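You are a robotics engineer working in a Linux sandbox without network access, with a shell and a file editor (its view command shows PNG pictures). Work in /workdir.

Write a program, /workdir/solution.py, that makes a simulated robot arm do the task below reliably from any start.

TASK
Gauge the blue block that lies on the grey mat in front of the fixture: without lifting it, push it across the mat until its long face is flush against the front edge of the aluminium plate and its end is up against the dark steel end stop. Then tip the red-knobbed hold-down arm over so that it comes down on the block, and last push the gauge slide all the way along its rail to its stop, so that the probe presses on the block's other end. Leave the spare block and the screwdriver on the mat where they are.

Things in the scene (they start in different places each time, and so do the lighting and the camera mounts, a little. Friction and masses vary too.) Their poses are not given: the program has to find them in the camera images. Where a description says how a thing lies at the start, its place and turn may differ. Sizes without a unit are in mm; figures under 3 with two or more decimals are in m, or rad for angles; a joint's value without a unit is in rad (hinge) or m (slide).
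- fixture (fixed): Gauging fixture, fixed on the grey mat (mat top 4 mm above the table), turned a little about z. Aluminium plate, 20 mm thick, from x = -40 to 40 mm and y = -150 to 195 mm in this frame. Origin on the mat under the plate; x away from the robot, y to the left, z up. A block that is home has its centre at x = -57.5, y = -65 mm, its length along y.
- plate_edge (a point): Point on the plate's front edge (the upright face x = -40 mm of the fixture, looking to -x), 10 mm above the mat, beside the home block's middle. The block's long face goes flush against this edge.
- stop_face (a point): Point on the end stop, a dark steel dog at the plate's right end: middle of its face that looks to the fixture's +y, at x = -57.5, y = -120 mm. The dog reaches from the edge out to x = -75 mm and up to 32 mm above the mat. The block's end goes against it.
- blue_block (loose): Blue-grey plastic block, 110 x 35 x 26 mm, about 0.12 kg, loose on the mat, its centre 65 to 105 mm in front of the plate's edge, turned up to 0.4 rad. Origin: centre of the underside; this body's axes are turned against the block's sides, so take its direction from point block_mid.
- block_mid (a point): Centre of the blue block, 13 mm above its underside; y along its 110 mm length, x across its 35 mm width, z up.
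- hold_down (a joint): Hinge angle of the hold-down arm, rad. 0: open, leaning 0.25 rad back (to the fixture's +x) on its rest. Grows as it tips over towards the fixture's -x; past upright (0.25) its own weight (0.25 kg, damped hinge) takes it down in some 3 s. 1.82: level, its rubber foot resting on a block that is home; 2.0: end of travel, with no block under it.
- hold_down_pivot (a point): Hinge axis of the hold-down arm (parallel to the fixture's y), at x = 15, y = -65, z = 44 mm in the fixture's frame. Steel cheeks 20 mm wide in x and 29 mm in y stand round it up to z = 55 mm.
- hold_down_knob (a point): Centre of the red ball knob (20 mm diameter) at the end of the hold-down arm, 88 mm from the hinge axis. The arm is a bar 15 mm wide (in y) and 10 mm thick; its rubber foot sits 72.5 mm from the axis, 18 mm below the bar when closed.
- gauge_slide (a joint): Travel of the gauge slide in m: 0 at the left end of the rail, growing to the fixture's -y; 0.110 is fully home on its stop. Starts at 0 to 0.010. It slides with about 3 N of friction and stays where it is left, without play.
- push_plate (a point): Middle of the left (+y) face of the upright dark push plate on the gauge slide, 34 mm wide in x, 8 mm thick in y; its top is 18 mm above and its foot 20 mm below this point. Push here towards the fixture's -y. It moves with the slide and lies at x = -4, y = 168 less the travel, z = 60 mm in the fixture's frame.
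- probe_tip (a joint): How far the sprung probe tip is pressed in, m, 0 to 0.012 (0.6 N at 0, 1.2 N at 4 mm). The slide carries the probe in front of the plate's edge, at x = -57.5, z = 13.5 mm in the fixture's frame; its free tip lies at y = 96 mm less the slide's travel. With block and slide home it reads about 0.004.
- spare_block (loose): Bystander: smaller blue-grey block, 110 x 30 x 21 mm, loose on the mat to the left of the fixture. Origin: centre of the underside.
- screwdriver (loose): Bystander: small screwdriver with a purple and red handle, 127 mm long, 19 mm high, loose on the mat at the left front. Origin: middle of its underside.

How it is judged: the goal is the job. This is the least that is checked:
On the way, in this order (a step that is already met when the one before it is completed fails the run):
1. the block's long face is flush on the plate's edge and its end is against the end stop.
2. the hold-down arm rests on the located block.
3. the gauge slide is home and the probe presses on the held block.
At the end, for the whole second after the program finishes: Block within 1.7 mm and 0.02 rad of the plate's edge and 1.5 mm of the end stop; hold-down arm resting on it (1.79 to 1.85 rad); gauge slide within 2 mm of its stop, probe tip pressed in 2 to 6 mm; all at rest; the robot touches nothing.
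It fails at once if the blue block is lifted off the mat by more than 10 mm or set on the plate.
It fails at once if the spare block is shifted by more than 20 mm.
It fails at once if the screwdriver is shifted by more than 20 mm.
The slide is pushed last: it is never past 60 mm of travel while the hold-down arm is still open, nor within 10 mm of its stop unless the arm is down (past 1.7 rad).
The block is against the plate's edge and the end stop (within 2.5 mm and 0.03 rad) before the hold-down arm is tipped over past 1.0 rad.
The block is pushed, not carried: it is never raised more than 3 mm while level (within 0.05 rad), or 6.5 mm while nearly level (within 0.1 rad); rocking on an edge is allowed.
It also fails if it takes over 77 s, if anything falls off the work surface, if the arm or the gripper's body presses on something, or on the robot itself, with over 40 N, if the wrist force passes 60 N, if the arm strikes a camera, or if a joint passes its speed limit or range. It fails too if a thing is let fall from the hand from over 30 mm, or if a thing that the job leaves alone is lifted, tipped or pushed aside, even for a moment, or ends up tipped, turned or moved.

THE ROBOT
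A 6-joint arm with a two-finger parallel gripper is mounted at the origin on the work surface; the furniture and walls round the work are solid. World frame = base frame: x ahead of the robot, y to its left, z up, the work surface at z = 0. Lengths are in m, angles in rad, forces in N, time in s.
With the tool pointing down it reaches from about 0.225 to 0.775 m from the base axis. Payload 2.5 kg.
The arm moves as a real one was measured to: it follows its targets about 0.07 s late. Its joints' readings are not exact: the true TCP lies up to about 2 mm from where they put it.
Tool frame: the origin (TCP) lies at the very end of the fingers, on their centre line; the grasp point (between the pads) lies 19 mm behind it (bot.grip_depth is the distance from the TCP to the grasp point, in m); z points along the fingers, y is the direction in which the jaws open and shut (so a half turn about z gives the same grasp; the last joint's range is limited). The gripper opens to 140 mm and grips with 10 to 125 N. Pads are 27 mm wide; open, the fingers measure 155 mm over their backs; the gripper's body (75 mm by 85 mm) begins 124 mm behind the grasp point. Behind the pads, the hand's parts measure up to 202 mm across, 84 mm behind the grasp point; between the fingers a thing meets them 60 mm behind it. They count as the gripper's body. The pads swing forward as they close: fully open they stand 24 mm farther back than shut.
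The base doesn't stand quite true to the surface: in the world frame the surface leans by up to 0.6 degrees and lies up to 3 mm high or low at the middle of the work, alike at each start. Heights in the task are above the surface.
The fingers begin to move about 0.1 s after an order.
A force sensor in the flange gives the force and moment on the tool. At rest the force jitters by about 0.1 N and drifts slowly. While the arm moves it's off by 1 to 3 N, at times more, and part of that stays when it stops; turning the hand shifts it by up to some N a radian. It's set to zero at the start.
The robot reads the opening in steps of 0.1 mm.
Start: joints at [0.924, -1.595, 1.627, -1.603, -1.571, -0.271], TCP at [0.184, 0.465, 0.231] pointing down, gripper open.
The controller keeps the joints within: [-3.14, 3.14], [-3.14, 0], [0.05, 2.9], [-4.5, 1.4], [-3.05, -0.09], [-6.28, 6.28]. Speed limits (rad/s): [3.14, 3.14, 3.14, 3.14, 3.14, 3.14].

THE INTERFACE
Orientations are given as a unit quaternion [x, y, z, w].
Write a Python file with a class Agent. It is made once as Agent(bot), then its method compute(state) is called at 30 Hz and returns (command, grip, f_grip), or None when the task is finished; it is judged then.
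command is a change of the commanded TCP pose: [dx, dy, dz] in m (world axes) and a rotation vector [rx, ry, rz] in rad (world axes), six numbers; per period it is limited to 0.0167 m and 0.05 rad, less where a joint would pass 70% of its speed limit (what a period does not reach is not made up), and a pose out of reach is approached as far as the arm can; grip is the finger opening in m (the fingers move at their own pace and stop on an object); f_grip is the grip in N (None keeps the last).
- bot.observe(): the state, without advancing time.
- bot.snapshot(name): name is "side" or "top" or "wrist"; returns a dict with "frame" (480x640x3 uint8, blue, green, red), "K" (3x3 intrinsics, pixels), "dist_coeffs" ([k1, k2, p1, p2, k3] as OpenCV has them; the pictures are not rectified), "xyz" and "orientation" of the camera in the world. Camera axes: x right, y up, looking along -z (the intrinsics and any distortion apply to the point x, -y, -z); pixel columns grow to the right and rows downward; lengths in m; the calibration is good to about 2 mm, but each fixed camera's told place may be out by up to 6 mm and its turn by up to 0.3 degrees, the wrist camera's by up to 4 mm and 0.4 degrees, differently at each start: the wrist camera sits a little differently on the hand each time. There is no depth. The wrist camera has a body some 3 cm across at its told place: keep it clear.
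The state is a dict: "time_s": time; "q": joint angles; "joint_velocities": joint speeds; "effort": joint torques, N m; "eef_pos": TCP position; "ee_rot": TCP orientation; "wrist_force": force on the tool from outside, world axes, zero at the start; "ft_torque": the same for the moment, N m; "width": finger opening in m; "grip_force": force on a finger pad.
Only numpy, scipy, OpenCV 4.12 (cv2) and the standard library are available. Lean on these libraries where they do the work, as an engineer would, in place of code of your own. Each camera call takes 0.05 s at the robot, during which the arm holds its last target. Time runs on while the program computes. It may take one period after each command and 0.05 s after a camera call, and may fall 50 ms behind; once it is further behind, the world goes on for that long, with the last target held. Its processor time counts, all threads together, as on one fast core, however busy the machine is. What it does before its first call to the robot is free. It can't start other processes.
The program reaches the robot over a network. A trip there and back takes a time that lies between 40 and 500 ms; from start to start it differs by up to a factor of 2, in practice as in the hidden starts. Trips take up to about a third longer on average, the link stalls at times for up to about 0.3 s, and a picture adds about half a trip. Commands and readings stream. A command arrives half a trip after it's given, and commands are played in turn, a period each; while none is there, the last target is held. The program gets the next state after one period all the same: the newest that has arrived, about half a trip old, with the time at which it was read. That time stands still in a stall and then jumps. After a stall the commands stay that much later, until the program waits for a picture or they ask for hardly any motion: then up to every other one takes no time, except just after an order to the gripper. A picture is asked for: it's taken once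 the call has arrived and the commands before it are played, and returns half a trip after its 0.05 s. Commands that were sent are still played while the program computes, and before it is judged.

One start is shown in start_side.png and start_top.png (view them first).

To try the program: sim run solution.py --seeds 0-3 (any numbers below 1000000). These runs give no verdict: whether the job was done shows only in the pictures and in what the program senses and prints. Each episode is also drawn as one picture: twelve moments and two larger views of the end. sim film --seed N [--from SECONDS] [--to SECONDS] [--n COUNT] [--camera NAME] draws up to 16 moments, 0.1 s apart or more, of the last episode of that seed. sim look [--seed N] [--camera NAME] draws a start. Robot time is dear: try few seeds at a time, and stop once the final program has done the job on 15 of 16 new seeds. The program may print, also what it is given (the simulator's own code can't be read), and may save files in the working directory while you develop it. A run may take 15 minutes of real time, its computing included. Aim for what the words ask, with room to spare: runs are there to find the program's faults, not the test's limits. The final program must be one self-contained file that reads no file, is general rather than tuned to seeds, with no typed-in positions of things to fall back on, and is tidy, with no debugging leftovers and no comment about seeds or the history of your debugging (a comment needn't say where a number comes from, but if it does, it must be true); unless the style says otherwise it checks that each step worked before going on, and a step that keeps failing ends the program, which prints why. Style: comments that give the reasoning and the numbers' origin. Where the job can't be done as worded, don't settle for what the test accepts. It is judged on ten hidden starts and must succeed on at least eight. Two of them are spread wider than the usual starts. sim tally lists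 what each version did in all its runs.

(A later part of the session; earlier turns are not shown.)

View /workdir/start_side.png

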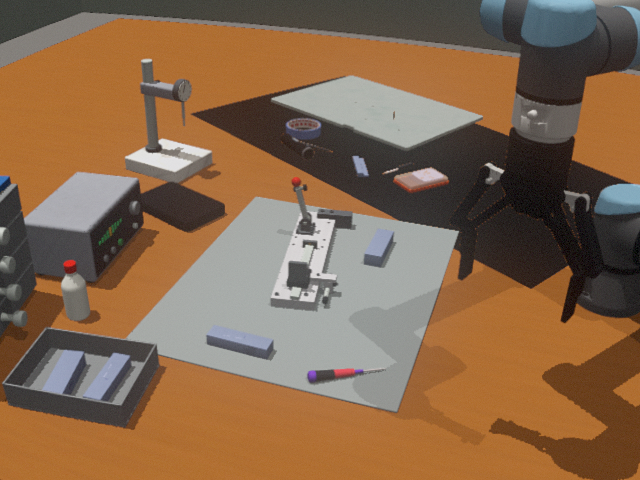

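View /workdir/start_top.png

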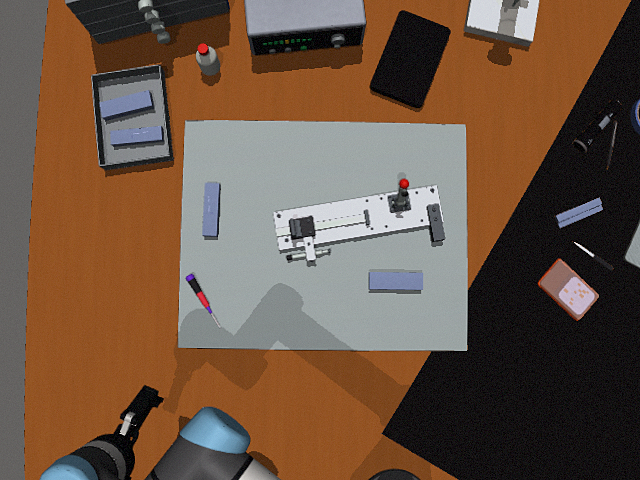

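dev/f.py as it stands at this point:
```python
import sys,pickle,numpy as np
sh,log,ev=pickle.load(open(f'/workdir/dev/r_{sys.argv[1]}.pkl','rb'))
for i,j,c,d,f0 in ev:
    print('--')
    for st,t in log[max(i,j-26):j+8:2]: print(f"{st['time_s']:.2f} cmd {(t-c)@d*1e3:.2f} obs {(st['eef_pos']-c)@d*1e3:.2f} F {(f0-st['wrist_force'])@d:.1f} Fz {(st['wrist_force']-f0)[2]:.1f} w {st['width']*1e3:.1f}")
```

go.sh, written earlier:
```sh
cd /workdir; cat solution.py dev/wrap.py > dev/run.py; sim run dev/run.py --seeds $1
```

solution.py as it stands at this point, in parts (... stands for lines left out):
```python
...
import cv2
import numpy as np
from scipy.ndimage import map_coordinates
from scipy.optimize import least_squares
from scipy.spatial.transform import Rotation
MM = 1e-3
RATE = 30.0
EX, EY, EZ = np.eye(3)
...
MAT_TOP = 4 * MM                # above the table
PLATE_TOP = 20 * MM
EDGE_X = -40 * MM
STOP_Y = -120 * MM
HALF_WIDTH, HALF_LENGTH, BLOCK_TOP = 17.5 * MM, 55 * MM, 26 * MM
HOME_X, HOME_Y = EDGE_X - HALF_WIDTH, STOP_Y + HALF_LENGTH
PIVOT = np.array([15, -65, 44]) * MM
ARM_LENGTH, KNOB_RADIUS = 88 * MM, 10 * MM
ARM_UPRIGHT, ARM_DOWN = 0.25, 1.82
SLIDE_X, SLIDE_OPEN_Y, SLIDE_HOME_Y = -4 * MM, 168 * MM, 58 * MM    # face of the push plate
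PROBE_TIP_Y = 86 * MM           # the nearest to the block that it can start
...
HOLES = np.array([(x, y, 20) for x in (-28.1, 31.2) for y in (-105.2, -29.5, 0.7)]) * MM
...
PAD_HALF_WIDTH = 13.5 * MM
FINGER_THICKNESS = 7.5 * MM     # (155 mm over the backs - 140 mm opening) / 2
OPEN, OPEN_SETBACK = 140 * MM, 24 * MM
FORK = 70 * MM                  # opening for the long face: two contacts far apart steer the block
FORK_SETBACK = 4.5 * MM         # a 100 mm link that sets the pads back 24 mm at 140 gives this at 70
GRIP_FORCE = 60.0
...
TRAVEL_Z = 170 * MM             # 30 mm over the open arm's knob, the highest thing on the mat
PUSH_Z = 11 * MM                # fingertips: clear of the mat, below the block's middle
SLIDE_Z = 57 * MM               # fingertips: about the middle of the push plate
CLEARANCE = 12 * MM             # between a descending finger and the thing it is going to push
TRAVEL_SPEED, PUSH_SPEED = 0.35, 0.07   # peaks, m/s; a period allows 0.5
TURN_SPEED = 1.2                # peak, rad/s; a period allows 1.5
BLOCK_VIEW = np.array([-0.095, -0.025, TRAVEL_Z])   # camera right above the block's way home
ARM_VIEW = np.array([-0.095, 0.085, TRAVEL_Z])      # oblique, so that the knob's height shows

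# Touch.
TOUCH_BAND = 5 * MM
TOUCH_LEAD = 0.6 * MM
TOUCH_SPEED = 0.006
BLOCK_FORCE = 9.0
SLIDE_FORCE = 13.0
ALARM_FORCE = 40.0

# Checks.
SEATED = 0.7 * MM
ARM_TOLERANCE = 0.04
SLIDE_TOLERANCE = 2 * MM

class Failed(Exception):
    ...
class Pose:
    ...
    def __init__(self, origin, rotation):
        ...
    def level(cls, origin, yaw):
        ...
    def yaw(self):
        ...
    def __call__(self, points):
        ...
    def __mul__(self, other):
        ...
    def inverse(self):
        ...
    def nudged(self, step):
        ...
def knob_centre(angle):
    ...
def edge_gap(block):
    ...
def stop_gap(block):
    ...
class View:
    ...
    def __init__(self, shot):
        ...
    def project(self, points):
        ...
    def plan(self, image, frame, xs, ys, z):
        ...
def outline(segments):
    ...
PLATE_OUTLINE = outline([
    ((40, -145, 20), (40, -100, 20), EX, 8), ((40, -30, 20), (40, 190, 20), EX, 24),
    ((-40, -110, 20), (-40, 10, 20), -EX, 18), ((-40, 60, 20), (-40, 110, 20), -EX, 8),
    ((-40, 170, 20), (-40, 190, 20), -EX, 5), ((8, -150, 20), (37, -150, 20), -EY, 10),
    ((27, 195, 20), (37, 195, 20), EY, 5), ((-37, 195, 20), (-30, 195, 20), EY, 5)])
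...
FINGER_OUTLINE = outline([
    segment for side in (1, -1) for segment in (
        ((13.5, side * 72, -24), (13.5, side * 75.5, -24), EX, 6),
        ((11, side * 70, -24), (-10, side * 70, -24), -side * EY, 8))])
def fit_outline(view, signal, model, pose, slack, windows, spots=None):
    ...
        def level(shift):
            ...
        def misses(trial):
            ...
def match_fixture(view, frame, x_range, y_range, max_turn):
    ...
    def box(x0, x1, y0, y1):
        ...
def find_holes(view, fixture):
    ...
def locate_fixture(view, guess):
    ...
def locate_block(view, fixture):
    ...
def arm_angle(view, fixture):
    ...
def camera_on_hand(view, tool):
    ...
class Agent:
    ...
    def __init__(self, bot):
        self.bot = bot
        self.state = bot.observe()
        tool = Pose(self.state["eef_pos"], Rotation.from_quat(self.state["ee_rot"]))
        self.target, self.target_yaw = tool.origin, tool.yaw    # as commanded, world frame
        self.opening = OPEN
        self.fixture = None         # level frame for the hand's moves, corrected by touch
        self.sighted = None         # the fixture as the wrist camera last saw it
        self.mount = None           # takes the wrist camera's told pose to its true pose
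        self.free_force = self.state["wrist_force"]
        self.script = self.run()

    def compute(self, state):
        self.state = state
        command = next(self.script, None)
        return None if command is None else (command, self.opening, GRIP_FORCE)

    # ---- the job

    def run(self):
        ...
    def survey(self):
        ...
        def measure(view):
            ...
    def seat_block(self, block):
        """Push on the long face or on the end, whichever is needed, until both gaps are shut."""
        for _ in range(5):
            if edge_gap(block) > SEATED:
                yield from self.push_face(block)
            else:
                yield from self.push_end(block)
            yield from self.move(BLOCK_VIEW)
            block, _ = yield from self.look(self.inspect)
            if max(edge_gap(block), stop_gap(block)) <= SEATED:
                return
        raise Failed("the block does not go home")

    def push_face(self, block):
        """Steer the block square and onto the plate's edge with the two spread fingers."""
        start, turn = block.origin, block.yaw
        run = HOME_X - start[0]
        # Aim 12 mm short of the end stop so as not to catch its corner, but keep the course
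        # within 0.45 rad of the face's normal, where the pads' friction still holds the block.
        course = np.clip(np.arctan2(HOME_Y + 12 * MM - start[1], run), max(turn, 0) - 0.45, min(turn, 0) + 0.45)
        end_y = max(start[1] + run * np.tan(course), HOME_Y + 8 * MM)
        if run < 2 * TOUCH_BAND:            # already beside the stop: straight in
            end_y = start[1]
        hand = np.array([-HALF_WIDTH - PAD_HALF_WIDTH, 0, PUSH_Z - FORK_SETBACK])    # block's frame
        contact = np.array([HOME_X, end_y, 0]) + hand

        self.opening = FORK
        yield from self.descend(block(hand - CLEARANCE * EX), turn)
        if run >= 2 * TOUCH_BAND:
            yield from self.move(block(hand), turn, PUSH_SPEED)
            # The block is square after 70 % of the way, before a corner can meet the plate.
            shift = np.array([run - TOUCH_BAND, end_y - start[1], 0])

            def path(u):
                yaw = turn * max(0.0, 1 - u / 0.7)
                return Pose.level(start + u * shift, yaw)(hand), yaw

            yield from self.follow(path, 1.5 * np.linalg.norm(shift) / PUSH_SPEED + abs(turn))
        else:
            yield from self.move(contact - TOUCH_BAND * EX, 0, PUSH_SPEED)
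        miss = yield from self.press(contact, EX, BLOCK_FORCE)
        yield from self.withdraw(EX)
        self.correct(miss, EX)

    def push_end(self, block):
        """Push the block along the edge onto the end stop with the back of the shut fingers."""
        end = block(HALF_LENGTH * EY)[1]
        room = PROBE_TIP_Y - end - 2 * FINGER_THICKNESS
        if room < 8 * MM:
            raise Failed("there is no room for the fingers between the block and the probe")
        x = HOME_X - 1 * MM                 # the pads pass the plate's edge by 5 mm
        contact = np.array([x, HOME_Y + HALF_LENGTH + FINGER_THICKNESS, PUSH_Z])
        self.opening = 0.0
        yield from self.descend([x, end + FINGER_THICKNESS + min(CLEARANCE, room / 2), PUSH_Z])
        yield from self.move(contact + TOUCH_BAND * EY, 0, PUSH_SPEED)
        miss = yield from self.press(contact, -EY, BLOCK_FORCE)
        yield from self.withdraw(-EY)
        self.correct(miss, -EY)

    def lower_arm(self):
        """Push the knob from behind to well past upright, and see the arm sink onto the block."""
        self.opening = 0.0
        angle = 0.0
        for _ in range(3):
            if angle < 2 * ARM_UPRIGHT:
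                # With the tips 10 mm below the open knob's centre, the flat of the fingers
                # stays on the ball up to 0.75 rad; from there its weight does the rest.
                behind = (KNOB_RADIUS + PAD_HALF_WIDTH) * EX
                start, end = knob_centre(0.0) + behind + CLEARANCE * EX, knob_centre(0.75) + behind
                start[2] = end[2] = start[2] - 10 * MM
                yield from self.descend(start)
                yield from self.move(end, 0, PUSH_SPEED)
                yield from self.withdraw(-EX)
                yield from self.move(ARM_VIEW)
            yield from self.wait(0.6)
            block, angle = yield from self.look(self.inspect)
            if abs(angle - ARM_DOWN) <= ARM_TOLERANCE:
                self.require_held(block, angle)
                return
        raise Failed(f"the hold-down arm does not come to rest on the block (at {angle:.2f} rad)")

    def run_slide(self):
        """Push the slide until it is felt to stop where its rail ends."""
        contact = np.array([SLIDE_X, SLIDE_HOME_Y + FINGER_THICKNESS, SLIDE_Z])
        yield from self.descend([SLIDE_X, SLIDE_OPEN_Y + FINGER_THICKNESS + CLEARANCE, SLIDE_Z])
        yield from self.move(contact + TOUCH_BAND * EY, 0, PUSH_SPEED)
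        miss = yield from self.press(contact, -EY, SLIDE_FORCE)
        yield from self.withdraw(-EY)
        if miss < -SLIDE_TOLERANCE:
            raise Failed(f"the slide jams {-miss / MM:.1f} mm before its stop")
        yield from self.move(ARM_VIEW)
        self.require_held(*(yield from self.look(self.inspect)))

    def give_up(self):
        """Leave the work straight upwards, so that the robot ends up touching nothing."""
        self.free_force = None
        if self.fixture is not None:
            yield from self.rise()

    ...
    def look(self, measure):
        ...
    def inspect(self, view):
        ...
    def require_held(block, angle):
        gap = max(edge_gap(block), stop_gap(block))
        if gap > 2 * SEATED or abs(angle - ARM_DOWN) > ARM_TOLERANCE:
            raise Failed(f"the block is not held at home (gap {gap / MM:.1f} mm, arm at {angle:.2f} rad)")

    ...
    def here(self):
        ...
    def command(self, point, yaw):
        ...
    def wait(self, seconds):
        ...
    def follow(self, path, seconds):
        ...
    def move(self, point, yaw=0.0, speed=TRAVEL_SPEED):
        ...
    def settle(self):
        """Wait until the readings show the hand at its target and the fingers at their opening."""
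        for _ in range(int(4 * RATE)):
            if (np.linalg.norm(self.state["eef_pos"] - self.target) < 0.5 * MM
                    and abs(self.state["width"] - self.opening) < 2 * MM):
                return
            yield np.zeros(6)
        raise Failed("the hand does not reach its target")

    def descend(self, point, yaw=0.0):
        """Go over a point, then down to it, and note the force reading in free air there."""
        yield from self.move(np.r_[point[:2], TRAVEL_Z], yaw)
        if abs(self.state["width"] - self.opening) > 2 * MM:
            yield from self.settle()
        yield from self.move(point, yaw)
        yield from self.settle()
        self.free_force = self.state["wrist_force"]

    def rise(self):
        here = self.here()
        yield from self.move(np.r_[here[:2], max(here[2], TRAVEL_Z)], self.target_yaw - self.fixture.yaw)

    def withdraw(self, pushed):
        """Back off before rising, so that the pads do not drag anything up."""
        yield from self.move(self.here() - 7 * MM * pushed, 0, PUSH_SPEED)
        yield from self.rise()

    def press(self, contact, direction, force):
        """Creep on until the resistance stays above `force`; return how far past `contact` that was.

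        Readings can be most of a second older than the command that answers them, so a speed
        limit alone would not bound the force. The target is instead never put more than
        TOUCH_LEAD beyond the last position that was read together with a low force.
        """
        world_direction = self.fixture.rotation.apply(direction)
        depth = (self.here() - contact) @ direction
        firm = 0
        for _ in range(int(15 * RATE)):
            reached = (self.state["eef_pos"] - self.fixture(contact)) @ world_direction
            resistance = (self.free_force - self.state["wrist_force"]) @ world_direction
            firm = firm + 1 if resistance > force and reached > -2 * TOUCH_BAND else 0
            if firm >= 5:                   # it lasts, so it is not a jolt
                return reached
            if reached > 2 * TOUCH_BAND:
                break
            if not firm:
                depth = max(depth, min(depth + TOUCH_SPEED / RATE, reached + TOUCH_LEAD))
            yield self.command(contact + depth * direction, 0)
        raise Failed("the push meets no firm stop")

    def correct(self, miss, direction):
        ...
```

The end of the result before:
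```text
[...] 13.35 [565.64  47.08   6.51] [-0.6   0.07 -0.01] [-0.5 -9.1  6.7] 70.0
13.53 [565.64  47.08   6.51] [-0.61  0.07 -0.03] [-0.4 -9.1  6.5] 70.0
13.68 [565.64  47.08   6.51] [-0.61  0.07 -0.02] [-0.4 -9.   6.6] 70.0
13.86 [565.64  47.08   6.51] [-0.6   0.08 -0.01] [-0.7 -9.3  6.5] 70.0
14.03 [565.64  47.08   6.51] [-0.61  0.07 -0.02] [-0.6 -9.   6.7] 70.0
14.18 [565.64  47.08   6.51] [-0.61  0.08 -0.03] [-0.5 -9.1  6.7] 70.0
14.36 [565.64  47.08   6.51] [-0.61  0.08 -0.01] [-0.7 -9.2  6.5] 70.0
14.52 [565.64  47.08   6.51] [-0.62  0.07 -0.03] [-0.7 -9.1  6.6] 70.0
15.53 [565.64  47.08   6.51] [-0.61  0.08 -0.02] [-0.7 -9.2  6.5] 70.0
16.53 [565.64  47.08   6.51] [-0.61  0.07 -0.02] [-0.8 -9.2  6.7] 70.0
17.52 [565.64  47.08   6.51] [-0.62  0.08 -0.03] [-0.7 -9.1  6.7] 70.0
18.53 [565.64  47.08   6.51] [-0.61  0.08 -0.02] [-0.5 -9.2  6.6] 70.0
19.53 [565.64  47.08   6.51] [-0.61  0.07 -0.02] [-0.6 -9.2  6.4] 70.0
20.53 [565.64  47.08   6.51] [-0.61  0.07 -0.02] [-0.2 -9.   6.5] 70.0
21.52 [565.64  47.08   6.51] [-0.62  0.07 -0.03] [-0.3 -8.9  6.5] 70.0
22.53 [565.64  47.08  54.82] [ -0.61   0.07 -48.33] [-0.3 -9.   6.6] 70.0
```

```bash
cd /workdir; python3 - <<'E'
s=open('solution.py').read()
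def rep(a,b):
    global s
    assert s.count(a)==1,a
    s=s.replace(a,b)
rep('''TOUCH_BAND = 5 * MM
TOUCH_LEAD = 0.6 * MM
TOUCH_SPEED = 0.006
BLOCK_FORCE = 9.0
SLIDE_FORCE = 13.0
''','''TOUCH_BAND = 4 * MM
TOUCH_LEAD = 1.5 * MM
TOUCH_SPEED = 0.005
BLOCK_FORCE = 6.0
SLIDE_FORCE = 9.0
''')
rep('''        world_direction = self.fixture.rotation.apply(direction)
''','''        # The sensor's zero shifts by several N with every move, so it is taken afresh here.
        yield from self.settle()
        yield from self.wait(0.15)
        zero = self.state["wrist_force"]
        world_direction = self.fixture.rotation.apply(direction)
''')
rep('(self.free_force - self.state["wrist_force"]) @ world','(zero - self.state["wrist_force"]) @ world')
rep('resistance > force and reached > -2 * TOUCH_BAND else','resistance > force else')
rep('range(int(15 * RATE))','range(int(10 * RATE))')
rep('''        """Leave the work straight upwards, so that the robot ends up touching nothing."""
        self.free_force = None
        if self.fixture is not None:
            yield from self.rise()
''','''        """Let go of the work, so that the robot ends up touching nothing."""
        self.free_force = None
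        if self.fixture is not None:
            yield from self.withdraw()
''')
rep('''    def descend(self, point, yaw=0.0):
        """Go over a point, then down to it, and note the force reading in free air there."""
''','''    def descend(self, point, pushing, yaw=0.0):
        """Go over a point and down to it, ready for a push in the given direction."""
''')
rep('''        self.free_force = self.state["wrist_force"]

    def rise(self):
        here = self.here()
        yield from self.move(np.r_[here[:2], max(here[2], TRAVEL_Z)], self.target_yaw - self.fixture.yaw)

    def withdraw(self, pushed):
        """Back off before rising, so that the pads do not drag anything up."""
        yield from self.move(self.here() - 7 * MM * pushed, 0, PUSH_SPEED)
        yield from self.rise()
''','''        self.free_force, self.pushing = self.state["wrist_force"], pushing

    def withdraw(self):
        """Back off before rising: pads that still press on the block would roll it over."""
        yaw = self.target_yaw - self.fixture.yaw
        yield from self.move(self.here() - 7 * MM * self.pushing, yaw, PUSH_SPEED)
        self.pushing = np.zeros(3)
        yield from self.move(np.r_[self.here()[:2], TRAVEL_Z], yaw)
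''')
rep('''        self.script = self.run()''','''        self.pushing = np.zeros(3)  # direction of the push in progress
        self.script = self.run()''')
rep('CLEARANCE * EX), turn)','CLEARANCE * EX), EX, turn)')
rep('room / 2), PUSH_Z])','room / 2), PUSH_Z], -EY)')
rep('self.descend(start)','self.descend(start, -EX)')
rep('CLEARANCE, SLIDE_Z])','CLEARANCE, SLIDE_Z], -EY)')
import re
s=re.sub(r'self.withdraw\(-?E.\)','self.withdraw()',s)
open('solution.py','w').write(s)
E
bash dev/go.sh 0; python3 dev/f.py 1
```

```text
seed 0: ran (36.01 s, 0.59 s of it while the program computed)
  peaks (forces smoothed over 0.04 s; joint_speed as a share of its limit): {'wrist_N': 21.74, 'joint_speed': 0.31}
  printed:
    3.4 fix [0.657  0.0722 0.    ] -0.111 mount [-0.8 -2.9  1.2] block [-112.8  -19.8    0. ] 0.18
    7.3-8.9 press miss -0.00 F [-13.7  -1.5  11.2]
    10.4 look edge 0.29 stop 29.96 yaw -0.0014 arm 0.002
    13.5-15.4 press miss 0.37 F [0.5 8.5 1. ]
    17.1 look edge 0.64 stop 0.37 yaw -0.0031 arm 0.002
    23.0 look edge 0.47 stop 0.43 yaw -0.0050 arm 1.548
    24.1 look edge 0.28 stop 0.77 yaw -0.0018 arm 1.826
    stopped: the hand does not reach its target
    saved 1
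seed 0 drawn, picture: /workdir/pics/film_7_0.png
1 run
--
8.09 cmd -1.58 obs -3.08 F 0.1 Fz 0.3 w 70.0
8.16 cmd -1.25 obs -2.75 F 0.2 Fz 0.2 w 70.0
8.22 cmd -0.96 obs -2.46 F 0.4 Fz 0.7 w 70.0
8.28 cmd -0.70 obs -2.20 F 0.5 Fz 0.4 w 70.0
8.37 cmd -0.39 obs -1.80 F 0.6 Fz 0.6 w 70.0
8.43 cmd -0.05 obs -1.52 F 0.8 Fz 0.8 w 70.0
8.49 cmd 0.28 obs -1.20 F 0.5 Fz 0.8 w 70.0
8.56 cmd 0.58 obs -0.92 F 0.5 Fz 0.9 w 70.0
8.62 cmd 0.85 obs -0.65 F 0.6 Fz 0.4 w 70.0
8.70 cmd 1.19 obs -0.30 F 1.6 Fz 1.1 w 70.0
8.77 cmd 1.32 obs -0.18 F 5.0 Fz 4.3 w 70.0
8.83 cmd 1.34 obs -0.11 F 8.6 Fz 7.2 w 70.0
8.90 cmd 1.34 obs -0.05 F 11.5 Fz 9.4 w 70.0
8.94 cmd 0.82 obs -0.00 F 13.4 Fz 11.2 w 70.0
9.02 cmd -2.16 obs 0.04 F 16.7 Fz 14.0 w 70.0
9.09 cmd -5.15 obs 0.07 F 17.7 Fz 14.4 w 70.0
9.16 cmd -5.66 obs 0.05 F 17.3 Fz 14.1 w 70.0
--
14.59 cmd -0.73 obs -2.23 F 0.8 Fz 0.5 w -0.0
14.68 cmd -0.39 obs -1.89 F 0.9 Fz 0.4 w -0.0
14.73 cmd -0.11 obs -1.60 F 0.8 Fz 0.6 w -0.0
14.81 cmd 0.22 obs -1.24 F 1.1 Fz 1.0 w -0.0
14.87 cmd 0.55 obs -0.95 F 0.7 Fz 0.5 w -0.0
14.94 cmd 0.87 obs -0.63 F 0.6 Fz 0.6 w -0.0
14.99 cmd 1.10 obs -0.40 F 1.0 Fz 0.8 w -0.0
15.07 cmd 1.42 obs -0.05 F 1.9 Fz 1.1 w -0.0
15.14 cmd 1.56 obs 0.06 F 3.5 Fz 0.9 w -0.0
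15.18 cmd 1.62 obs 0.12 F 4.5 Fz 1.2 w -0.0
15.28 cmd 1.72 obs 0.22 F 5.9 Fz 1.3 w -0.0
15.34 cmd 1.76 obs 0.30 F 7.3 Fz 1.0 w -0.0
15.41 cmd 1.76 obs 0.36 F 8.0 Fz 1.2 w -0.0
15.45 cmd 1.24 obs 0.37 F 8.5 Fz 1.0 w -0.0
15.53 cmd -1.74 obs 0.39 F 8.7 Fz 0.8 w -0.0
15.59 cmd -4.72 obs 0.41 F 8.9 Fz 1.0 w -0.0
15.67 cmd -5.24 obs 0.41 F 9.0 Fz 0.7 w -0.0
```

View /workdir/pics/film_7_0.png

```bash
cd /workdir; python3 - <<'E'
import pickle,numpy as np,cv2
sh,log,ev=pickle.load(open('dev/r_1.pkl','rb'))
for st,t in log[-380:-130:5]: print(f"{st['time_s']:.2f}",(t*1e3).round(2),((st['eef_pos']-t)*1e3).round(2),st['wrist_force'].round(1),round(st['width']*1e3,1))
w=[s[1]['frame'] for s in sh if s[0]=='wrist']
cv2.imwrite('dev/a.png',np.vstack([cv2.resize(w[k][40:280,200:600],None,fx=3,fy=3,interpolation=cv2.INTER_CUBIC) for k in (2,4)]))
E
```

View /workdir/dev/a.png

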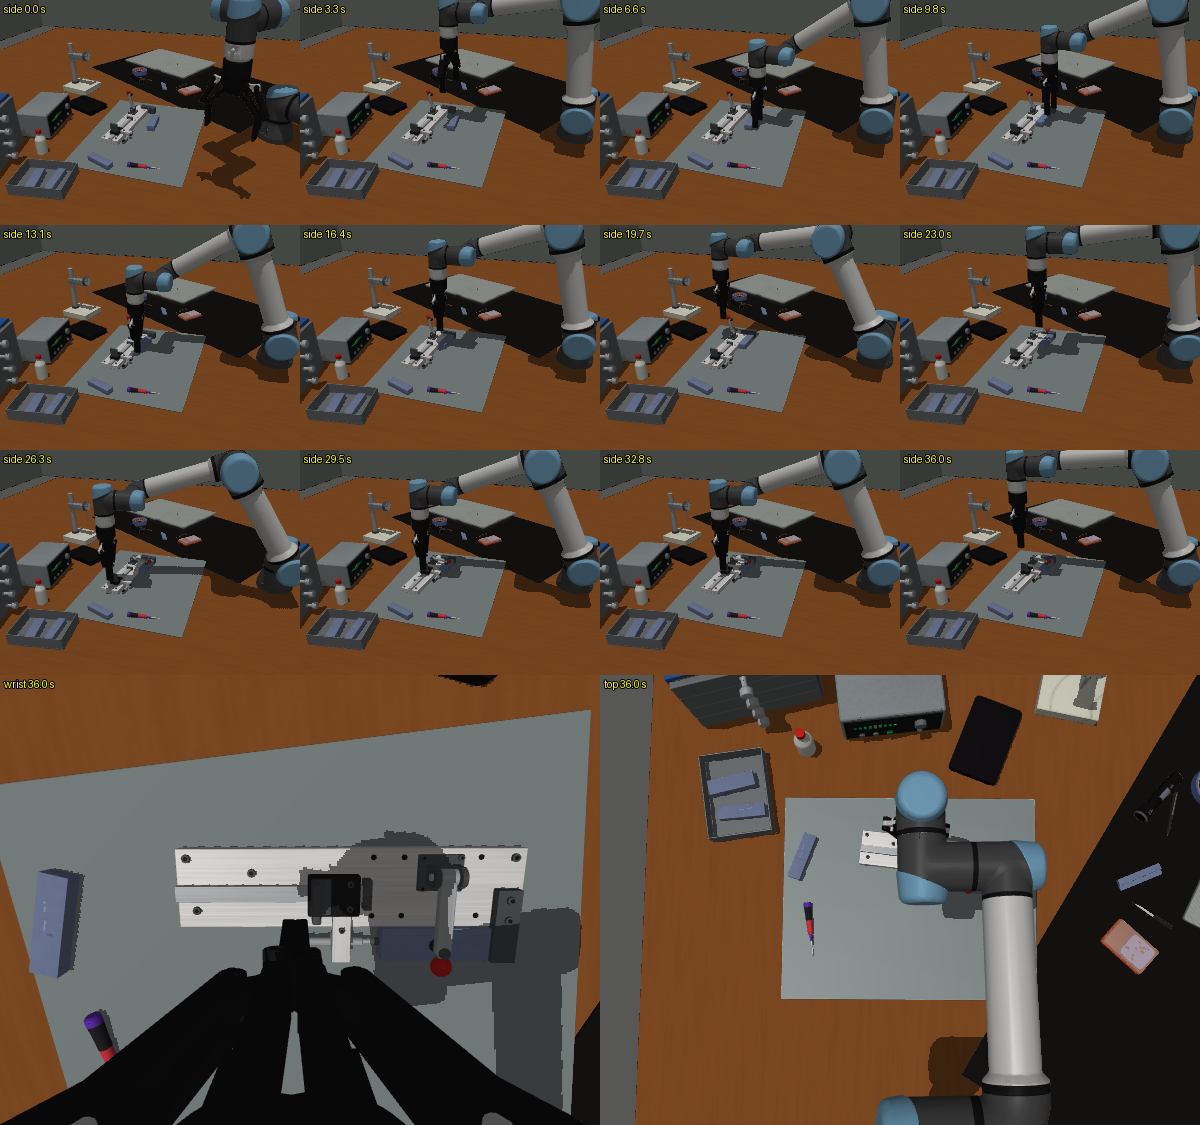

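```text
20.42 [651.44   7.02 119.27] [15.86 -1.8   0.11] [10.6 -9.  -2.2] 0.0
20.57 [646.87   7.53 119.27] [11.19 -1.26 -0.03] [ 9.9 -8.9 -1.6] 0.0
20.74 [647.86   7.42 119.27] [ 2.84 -0.32 -0.01] [ 8.4 -8.8 -1.5] 0.0
20.92 [653.01   6.84 120.01] [-6.48  0.74 -0.68] [ 7.  -8.9 -1.1] 0.0
21.08 [653.01   6.84 139.24] [ -3.54   0.47 -19.85] [ 7.9 -9.5 -0. ] 0.0
21.23 [653.01   6.84 164.02] [-2.6e-01  3.0e-02 -4.3e+01] [ 8.6 -9.1 -1.6] 0.0
21.42 [651.65   9.54 170.01] [  1.29  -2.68 -25.79] [ 8.3 -7.2  0.1] 0.0
21.58 [638.55  35.39 170.01] [ 14.72 -28.6   -3.07] [ 7.3 -8.2  0.3] 0.0
21.75 [617.16  77.63 170.01] [ 3.278e+01 -6.482e+01 -1.000e-02] [ 9.2 -8.1 -0.2] 0.0
21.91 [594.38 122.6  170.01] [ 41.44 -81.89  -0.14] [  8.3 -10.    2.2] 0.0
22.07 [577.14 156.64 170.01] [ 3.795e+01 -7.480e+01 -2.000e-02] [ 9.1 -9.6  1.5] 0.0
22.15 [571.98 166.84 170.01] [ 3.154e+01 -6.209e+01  1.000e-02] [ 8.1 -8.4 -1.3] 0.0
22.42 [571.98 166.84 170.01] [  7.73 -15.03   0.25] [ 7.6 -7.9 -0.2] -0.0
22.57 [571.98 166.84 170.01] [ 3.34 -6.62 -0.08] [ 6.8 -8.1  0.6] -0.0
22.73 [571.98 166.84 170.01] [-0.05  0.17  0.08] [ 8.  -9.  -0.8] 0.0
22.91 [571.98 166.84 170.01] [-0.    0.03  0.02] [ 8.1 -8.8 -0.7] 0.0
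23.43 [571.98 166.84 170.01] [-0.01  0.   -0.  ] [ 8.4 -9.1 -0.7] 0.0
23.61 [571.98 166.84 170.01] [0.   0.01 0.01] [ 8.2 -9.  -0.7] 0.0
23.77 [571.98 166.84 170.01] [0.   0.   0.01] [ 8.2 -9.2 -0.8] 0.0
23.94 [571.98 166.84 170.01] [-0.01  0.    0.01] [ 8.4 -9.  -0.5] 0.0
24.06 [571.98 166.84 170.01] [-0.    0.    0.01] [ 8.2 -9.2 -0.8] 0.0
24.75 [576.72 171.11 170.01] [-4.75 -4.27 -0.  ] [ 8.1 -9.1 -0.7] 0.0
24.91 [600.36 192.42 170.01] [-28.38 -25.57   0.  ] [ 8.  -9.1 -0.7] 0.0
25.08 [632.79 221.64 170.01] [-52.46 -47.36   0.22] [ 6.8 -8.9 -1.9] 0.0
25.25 [661.46 247.47 170.01] [-55.01 -49.73   0.29] [  8.9 -12.1   0.7] 0.0
25.42 [673.8  258.59 170.01] [-34.87 -31.54   0.13] [ 7.4 -7.2 -0.4] -0.0
25.57 [673.8  258.59 153.84] [-9.58 -8.62 16.03] [ 9.7 -9.1 -1.4] -0.0
25.75 [673.8  258.59 117.54] [ 0.16  0.13 51.1 ] [ 7.  -8.6  2.7] 0.0
25.91 [673.8  258.59  79.41] [ 0.34  0.11 70.22] [ 8.4 -8.3  1.7] 0.0
26.07 [673.8  258.59  57.75] [1.600e-01 4.000e-02 5.627e+01] [ 7.  -9.6  1.7] 0.0
26.25 [673.8  258.59  57.01] [-0.18 -0.03 16.5 ] [ 7.5 -9.6 -0.1] 0.0
26.40 [673.8  258.59  57.01] [-0.37 -0.07  0.5 ] [ 7.6 -9.7 -1.1] 0.0
26.57 [673.64 257.13  57.01] [ 0.14  1.46 -0.08] [ 7.3 -9.2  0.3] 0.0
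26.73 [673.18 253.03  57.01] [0.63 5.5  0.01] [ 7.1 -9.4  0. ] 0.0
26.92 [672.47 246.69  57.01] [ 1.100e+00  1.001e+01 -1.000e-02] [ 7.3 -8.8 -0.4] 0.0
26.92 [671.56 238.5   57.01] [ 2.020e+00  1.819e+01 -1.000e-02] [ 7.3 -8.8 -0.4] 0.0
27.24 [670.48 228.87  57.01] [2.460e+00 2.182e+01 2.000e-02] [ 8.1 -7.9 -0.4] 0.0
27.41 [669.29 218.2   57.01] [ 2.99 27.48 -0.08] [ 8.1 -8.1 -0.1] 0.0
27.57 [668.02 206.88  57.01] [3.450e+00 3.105e+01 1.000e-02] [ 9.  -3.7 -0.7] -0.0
27.75 [666.73 195.33  57.01] [ 3.57 32.09  0.07] [ 8.1 -5.3  0.4] -0.0
27.91 [665.46 183.94  57.01] [ 3.69 33.25  0.14] [ 9.1 -5.6  0.7] -0.0
28.08 [664.24 173.1   57.01] [ 3.59 32.16  0.22] [ 8.5 -5.1  2. ] -0.0
28.25 [663.14 163.23  57.01] [ 3.4  30.5   0.29] [ 6.6 -5.   1.8] -0.0
28.42 [662.19 154.73  57.01] [ 3.11 27.69  0.33] [ 6.1 -4.9  3.4] -0.0
28.42 [661.44 147.98  57.01] [ 3.86 34.43  0.33] [ 6.1 -4.9  3.4] -0.0
28.73 [660.92 143.4   57.01] [ 2.22 19.58  0.32] [ 6.9 -4.3  2.4] -0.0
28.91 [660.7  141.38  57.01] [ 1.81 15.19  0.35] [ 7.4 -5.1  3.3] -0.0
29.07 [660.69 141.32  57.01] [1.03 8.16 0.36] [ 8.4 -5.5  2.6] -0.0
29.23 [660.69 141.32  57.01] [0.51 3.57 0.34] [ 7.2 -6.2  2.2] -0.0
29.41 [660.69 141.32  57.01] [0.2  0.72 0.34] [ 7.8 -5.1  2.6] -0.0
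```

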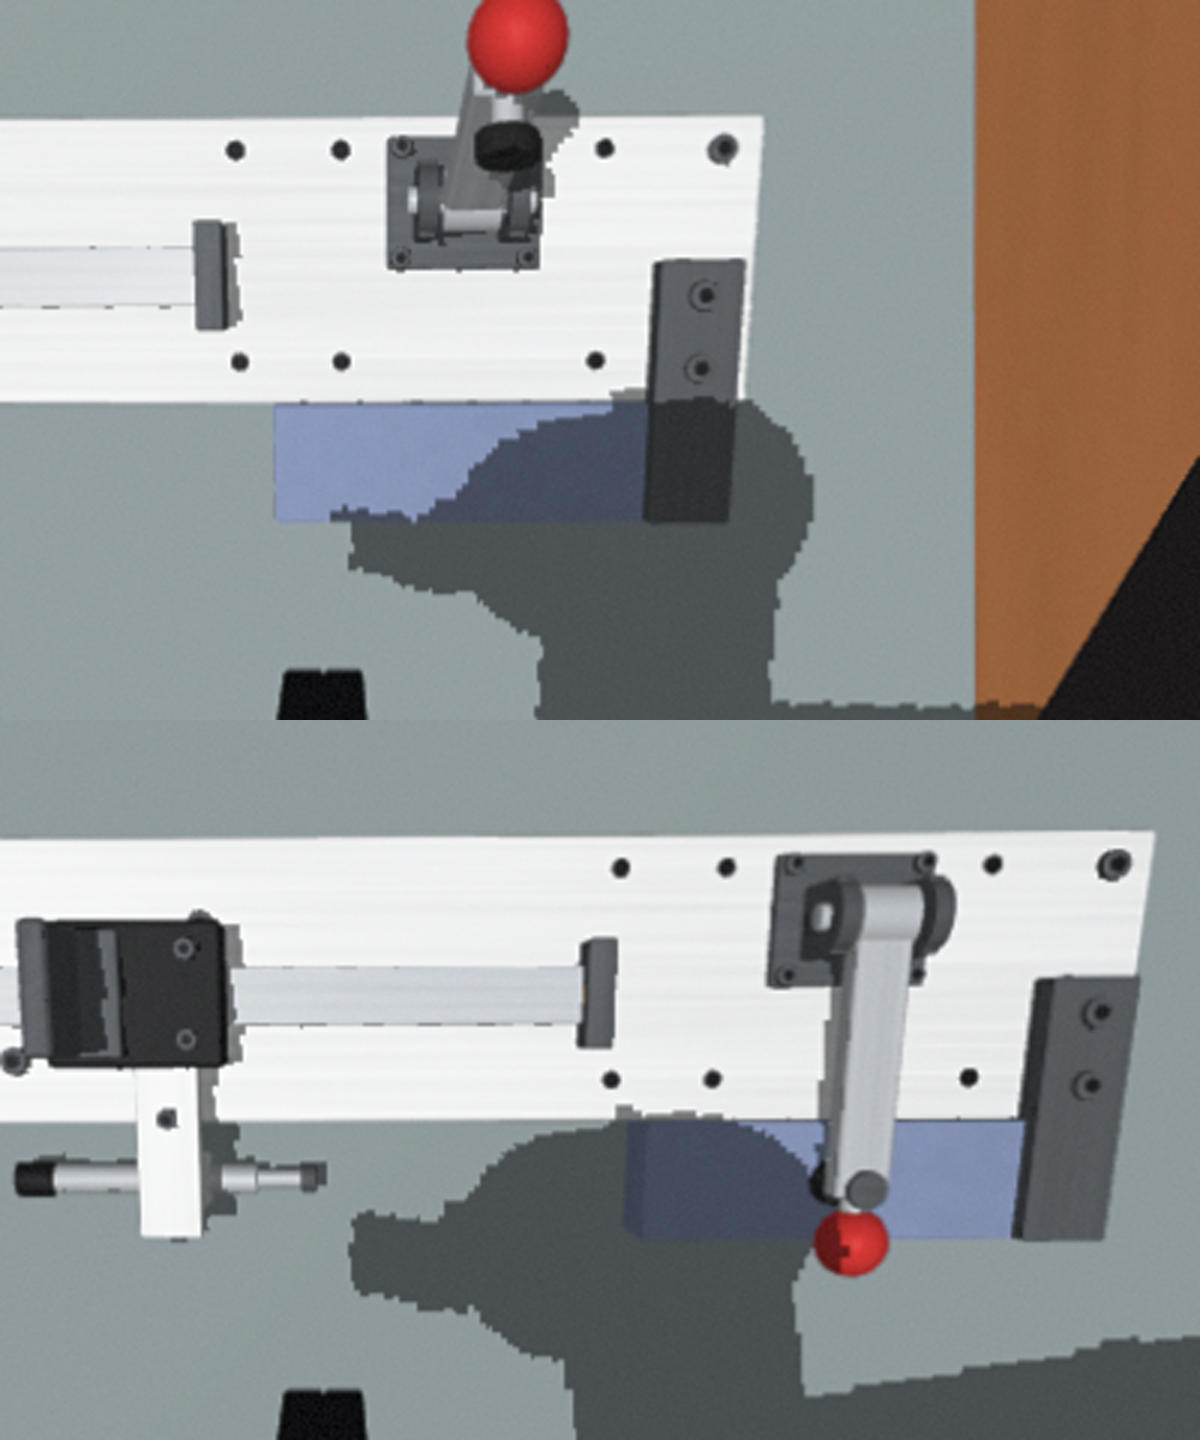

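```bash
cd /workdir; python3 - <<'E'
s=open('solution.py').read()
def rep(a,b):
    global s
    assert s.count(a)==1,a
    s=s.replace(a,b)
rep('''# Touch.
TOUCH_BAND = 4 * MM
TOUCH_LEAD = 1.5 * MM
TOUCH_SPEED = 0.005
BLOCK_FORCE = 6.0
SLIDE_FORCE = 9.0
ALARM_FORCE = 40.0

# Checks.
SEATED = 0.7 * MM
ARM_TOLERANCE = 0.04
SLIDE_TOLERANCE = 2 * MM
''','''# Touch.
TOUCH_BAND = 4 * MM             # creep this last stretch: twice what the corrected camera can miss by
TOUCH_SPEED = 0.005
TOUCH_FORCE = 6.0               # N; far above the block's friction and the probe's 1.2 N spring
# How far the target may lead the hand. The arm was measured to give at about 13 N/mm in x and
# 6 N/mm in y, so each of these comes to some 15 N; the slide's also covers its own friction.
FACE_LEAD, END_LEAD, SLIDE_LEAD = 1.2 * MM, 2.2 * MM, 2.9 * MM
ALARM_FORCE = 40.0              # N; no planned contact comes near it

# Checks. A block that has just been pressed on reads a gap of about 0.3 mm in the pictures.
SEATED = 0.9 * MM
STILL_SEATED = 1.5 * MM         # in the oblique view, which is less exact
ARM_TOLERANCE = 0.05            # rad; with no block under it the arm would sink 0.18 further
SLIDE_TOLERANCE = 2 * MM
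''')
rep('''        """Push on the long face or on the end, whichever is needed, until both gaps are shut."""
        for _ in range(5):
            if edge_gap(block) > SEATED:
                yield from self.push_face(block)
            else:
                yield from self.push_end(block)
            yield from self.move(BLOCK_VIEW)
            block, _ = yield from self.look(self.inspect)
            if max(edge_gap(block), stop_gap(block)) <= SEATED:
                return
        raise Failed("the block does not go home")
''','''        """Push the block onto the edge and along it to the stop, looking after every push.

        Sliding along the edge can ease it off a little, so the long face is pressed last.
        """
        flush = False
        for _ in range(6):
            yield from self.push_end(block) if flush else self.push_face(block)
            yield from self.move(BLOCK_VIEW)
            block, _ = yield from self.look(self.inspect)
            flush = not flush and edge_gap(block) <= SEATED
            if flush and stop_gap(block) <= SEATED:
                return
        raise Failed(f"the block does not go home: {edge_gap(block) / MM:.1f} mm from the edge, "
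                     f"{stop_gap(block) / MM:.1f} mm from the stop")
''')
rep('EX, BLOCK_FORCE)','EX, FACE_LEAD)');rep('EY, BLOCK_FORCE)','EY, END_LEAD)');rep('SLIDE_FORCE)','SLIDE_LEAD)')
rep('gap > 2 * SEATED','gap > STILL_SEATED')
rep('self.wait(0.6)','self.wait(1.2)       # what is left of its slow fall')
rep('''        """Wait until the readings show the hand at its target and the fingers at their opening."""
''','''        """Wait until the readings show the hand at rest at its target, the fingers at their opening.

        The slide's friction alone holds the hand back by 0.6 mm, hence the loose tolerance.
        """
''')
rep('''self.target) < 0.5 * MM
''','''self.target) < 2 * MM
                    and np.abs(self.state["joint_velocities"]).max() < 0.015
''')
rep('direction, force):','direction, lead):')
rep('stays above `force`; return how far past `contact` that was.','is firm; return how far past `contact` that was.')
rep('        TOUCH_LEAD beyond','        `lead` beyond')
rep('resistance > force','resistance > TOUCH_FORCE');rep('reached + TOUCH_LEAD','reached + lead')
rep('''        yield from self.wait(0.15)
''','''        yield from self.wait(0.1)
''')
open('solution.py','w').write(s)
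E
bash dev/go.sh 0-3
```

```text
seed 0: ran (32.8 s, 0.59 s of it while the program computed)
  peaks (forces smoothed over 0.04 s; joint_speed as a share of its limit): {'wrist_N': 17.38, 'joint_speed': 0.31}
  printed:
    3.4 fix [0.657  0.0722 0.    ] -0.111 mount [-0.8 -2.9  1.2] block [-112.8  -19.8    0. ] 0.18
    7.4-9.2 press miss -0.04 F [-12.2  -1.6   8.9]
    10.7 look edge 0.24 stop 29.94 yaw -0.0010 arm 0.000
    13.9-15.7 press miss 0.52 F [ 1.1 11.3 -0. ]
    17.3 look edge 0.64 stop 0.34 yaw -0.0028 arm 0.002
    19.8-21.7 press miss -0.05 F [-12.8   0.1   8.6]
    23.3 look edge 0.68 stop 0.37 yaw -0.0075 arm 0.004
    30.1 look edge 0.15 stop 1.67 yaw 0.0004 arm 1.812
    stopped: the block is not held at home (gap 1.7 mm, arm at 1.81 rad)
    saved 3
seed 1: ran (37.13 s, 0.49 s of it while the program computed)
  peaks (forces smoothed over 0.04 s; joint_speed as a share of its limit): {'wrist_N': 16.96, 'joint_speed': 0.32}
  printed:
    3.3 fix [ 0.6266  0.0512 -0.    ] 0.281 mount [ 2.8 -2.2  0.7] block [-133.2  -32.9    0. ] -0.076
    7.2-8.7 press miss 0.08 F [-13.3  -3.5  10.5]
    10.3 look edge 0.46 stop 11.94 yaw -0.0025 arm 0.000
    12.7-14.1 press miss -0.52 F [-3.6  9.2  3.9]
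    15.7 look edge 0.60 stop 0.65 yaw -0.0026 arm 0.004
    17.8-19.3 press miss -0.04 F [-12.5  -3.5  10. ]
    20.9 look edge 0.42 stop 0.49 yaw -0.0017 arm 0.002
    27.2 look edge 0.12 stop 0.68 yaw 0.0005 arm 1.818
    31.8-33.3 press miss -0.36 F [-6.8 12.3  6.9]
    35.0 look edge 0.20 stop 1.79 yaw 0.0016 arm 1.832
    stopped: the block is not held at home (gap 1.8 mm, arm at 1.83 rad)
    saved 4
seed 2: ran (31.09 s, 0.57 s of it while the program computed)
  peaks (forces smoothed over 0.04 s; joint_speed as a share of its limit): {'wrist_N': 19.09, 'joint_speed': 0.29}
  printed:
    3.2 fix [ 5.697e-01  4.850e-02 -5.000e-04] -0.075 mount [-1.5 -3.2 -0.4] block [-121.4  -24.5    0. ] -0.36
    7.3-8.9 press miss -0.50 F [-11.7   2.1  11.2]
    10.5 look edge 0.57 stop 12.33 yaw -0.0033 arm 0.006
    13.3-14.7 press miss -1.00 F [ 1.2 10.1  0.3]
    16.3 look edge 0.57 stop 0.54 yaw -0.0026 arm 0.010
    18.8-20.6 press miss -0.06 F [-12.8   1.3  10.8]
    22.2 look edge 0.69 stop 0.57 yaw -0.0044 arm 0.010
    28.7 look edge 0.73 stop 2.70 yaw -0.0001 arm 1.832
    stopped: the block is not held at home (gap 2.7 mm, arm at 1.83 rad)
    saved 2
seed 3: ran (36.98 s, 0.56 s of it while the program computed)
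  peaks (forces smoothed over 0.04 s; joint_speed as a share of its limit): {'wrist_N': 21.39, 'joint_speed': 0.29}
  printed:
    2.9 fix [ 0.5548  0.1353 -0.001 ] 0.128 mount [-0.2 -0.9  2.4] block [-141.7  -32.8    0. ] -0.275
    7.2-8.6 press miss 0.05 F [-14.5  -2.   14. ]
    10.2 look edge 0.68 stop 12.64 yaw -0.0028 arm 0.006
    12.5-14.0 press miss 0.04 F [-1.9 10.1  1.3]
    15.7 look edge 0.88 stop 1.01 yaw -0.0036 arm 0.004
    17.8-19.3 press miss -0.03 F [-15.9  -1.7  15.6]
    20.9 look edge 0.74 stop 0.80 yaw -0.0034 arm 0.006
    27.2 look edge 0.06 stop 1.32 yaw -0.0006 arm 1.840
    31.7-33.2 press miss -0.38 F [-1.3 13.6  3.4]
    35.0 look edge 0.09 stop 1.39 yaw -0.0005 arm 1.840
    done: block home, hold-down arm on it, slide on its stop
    saved 5
seed 0 drawn, picture: /workdir/pics/film_11_0.png
seed 1 drawn, picture: /workdir/pics/film_11_1.png
seed 2 drawn, picture: /workdir/pics/film_11_2.png
seed 3 drawn, picture: /workdir/pics/film_11_3.png
4 run
```

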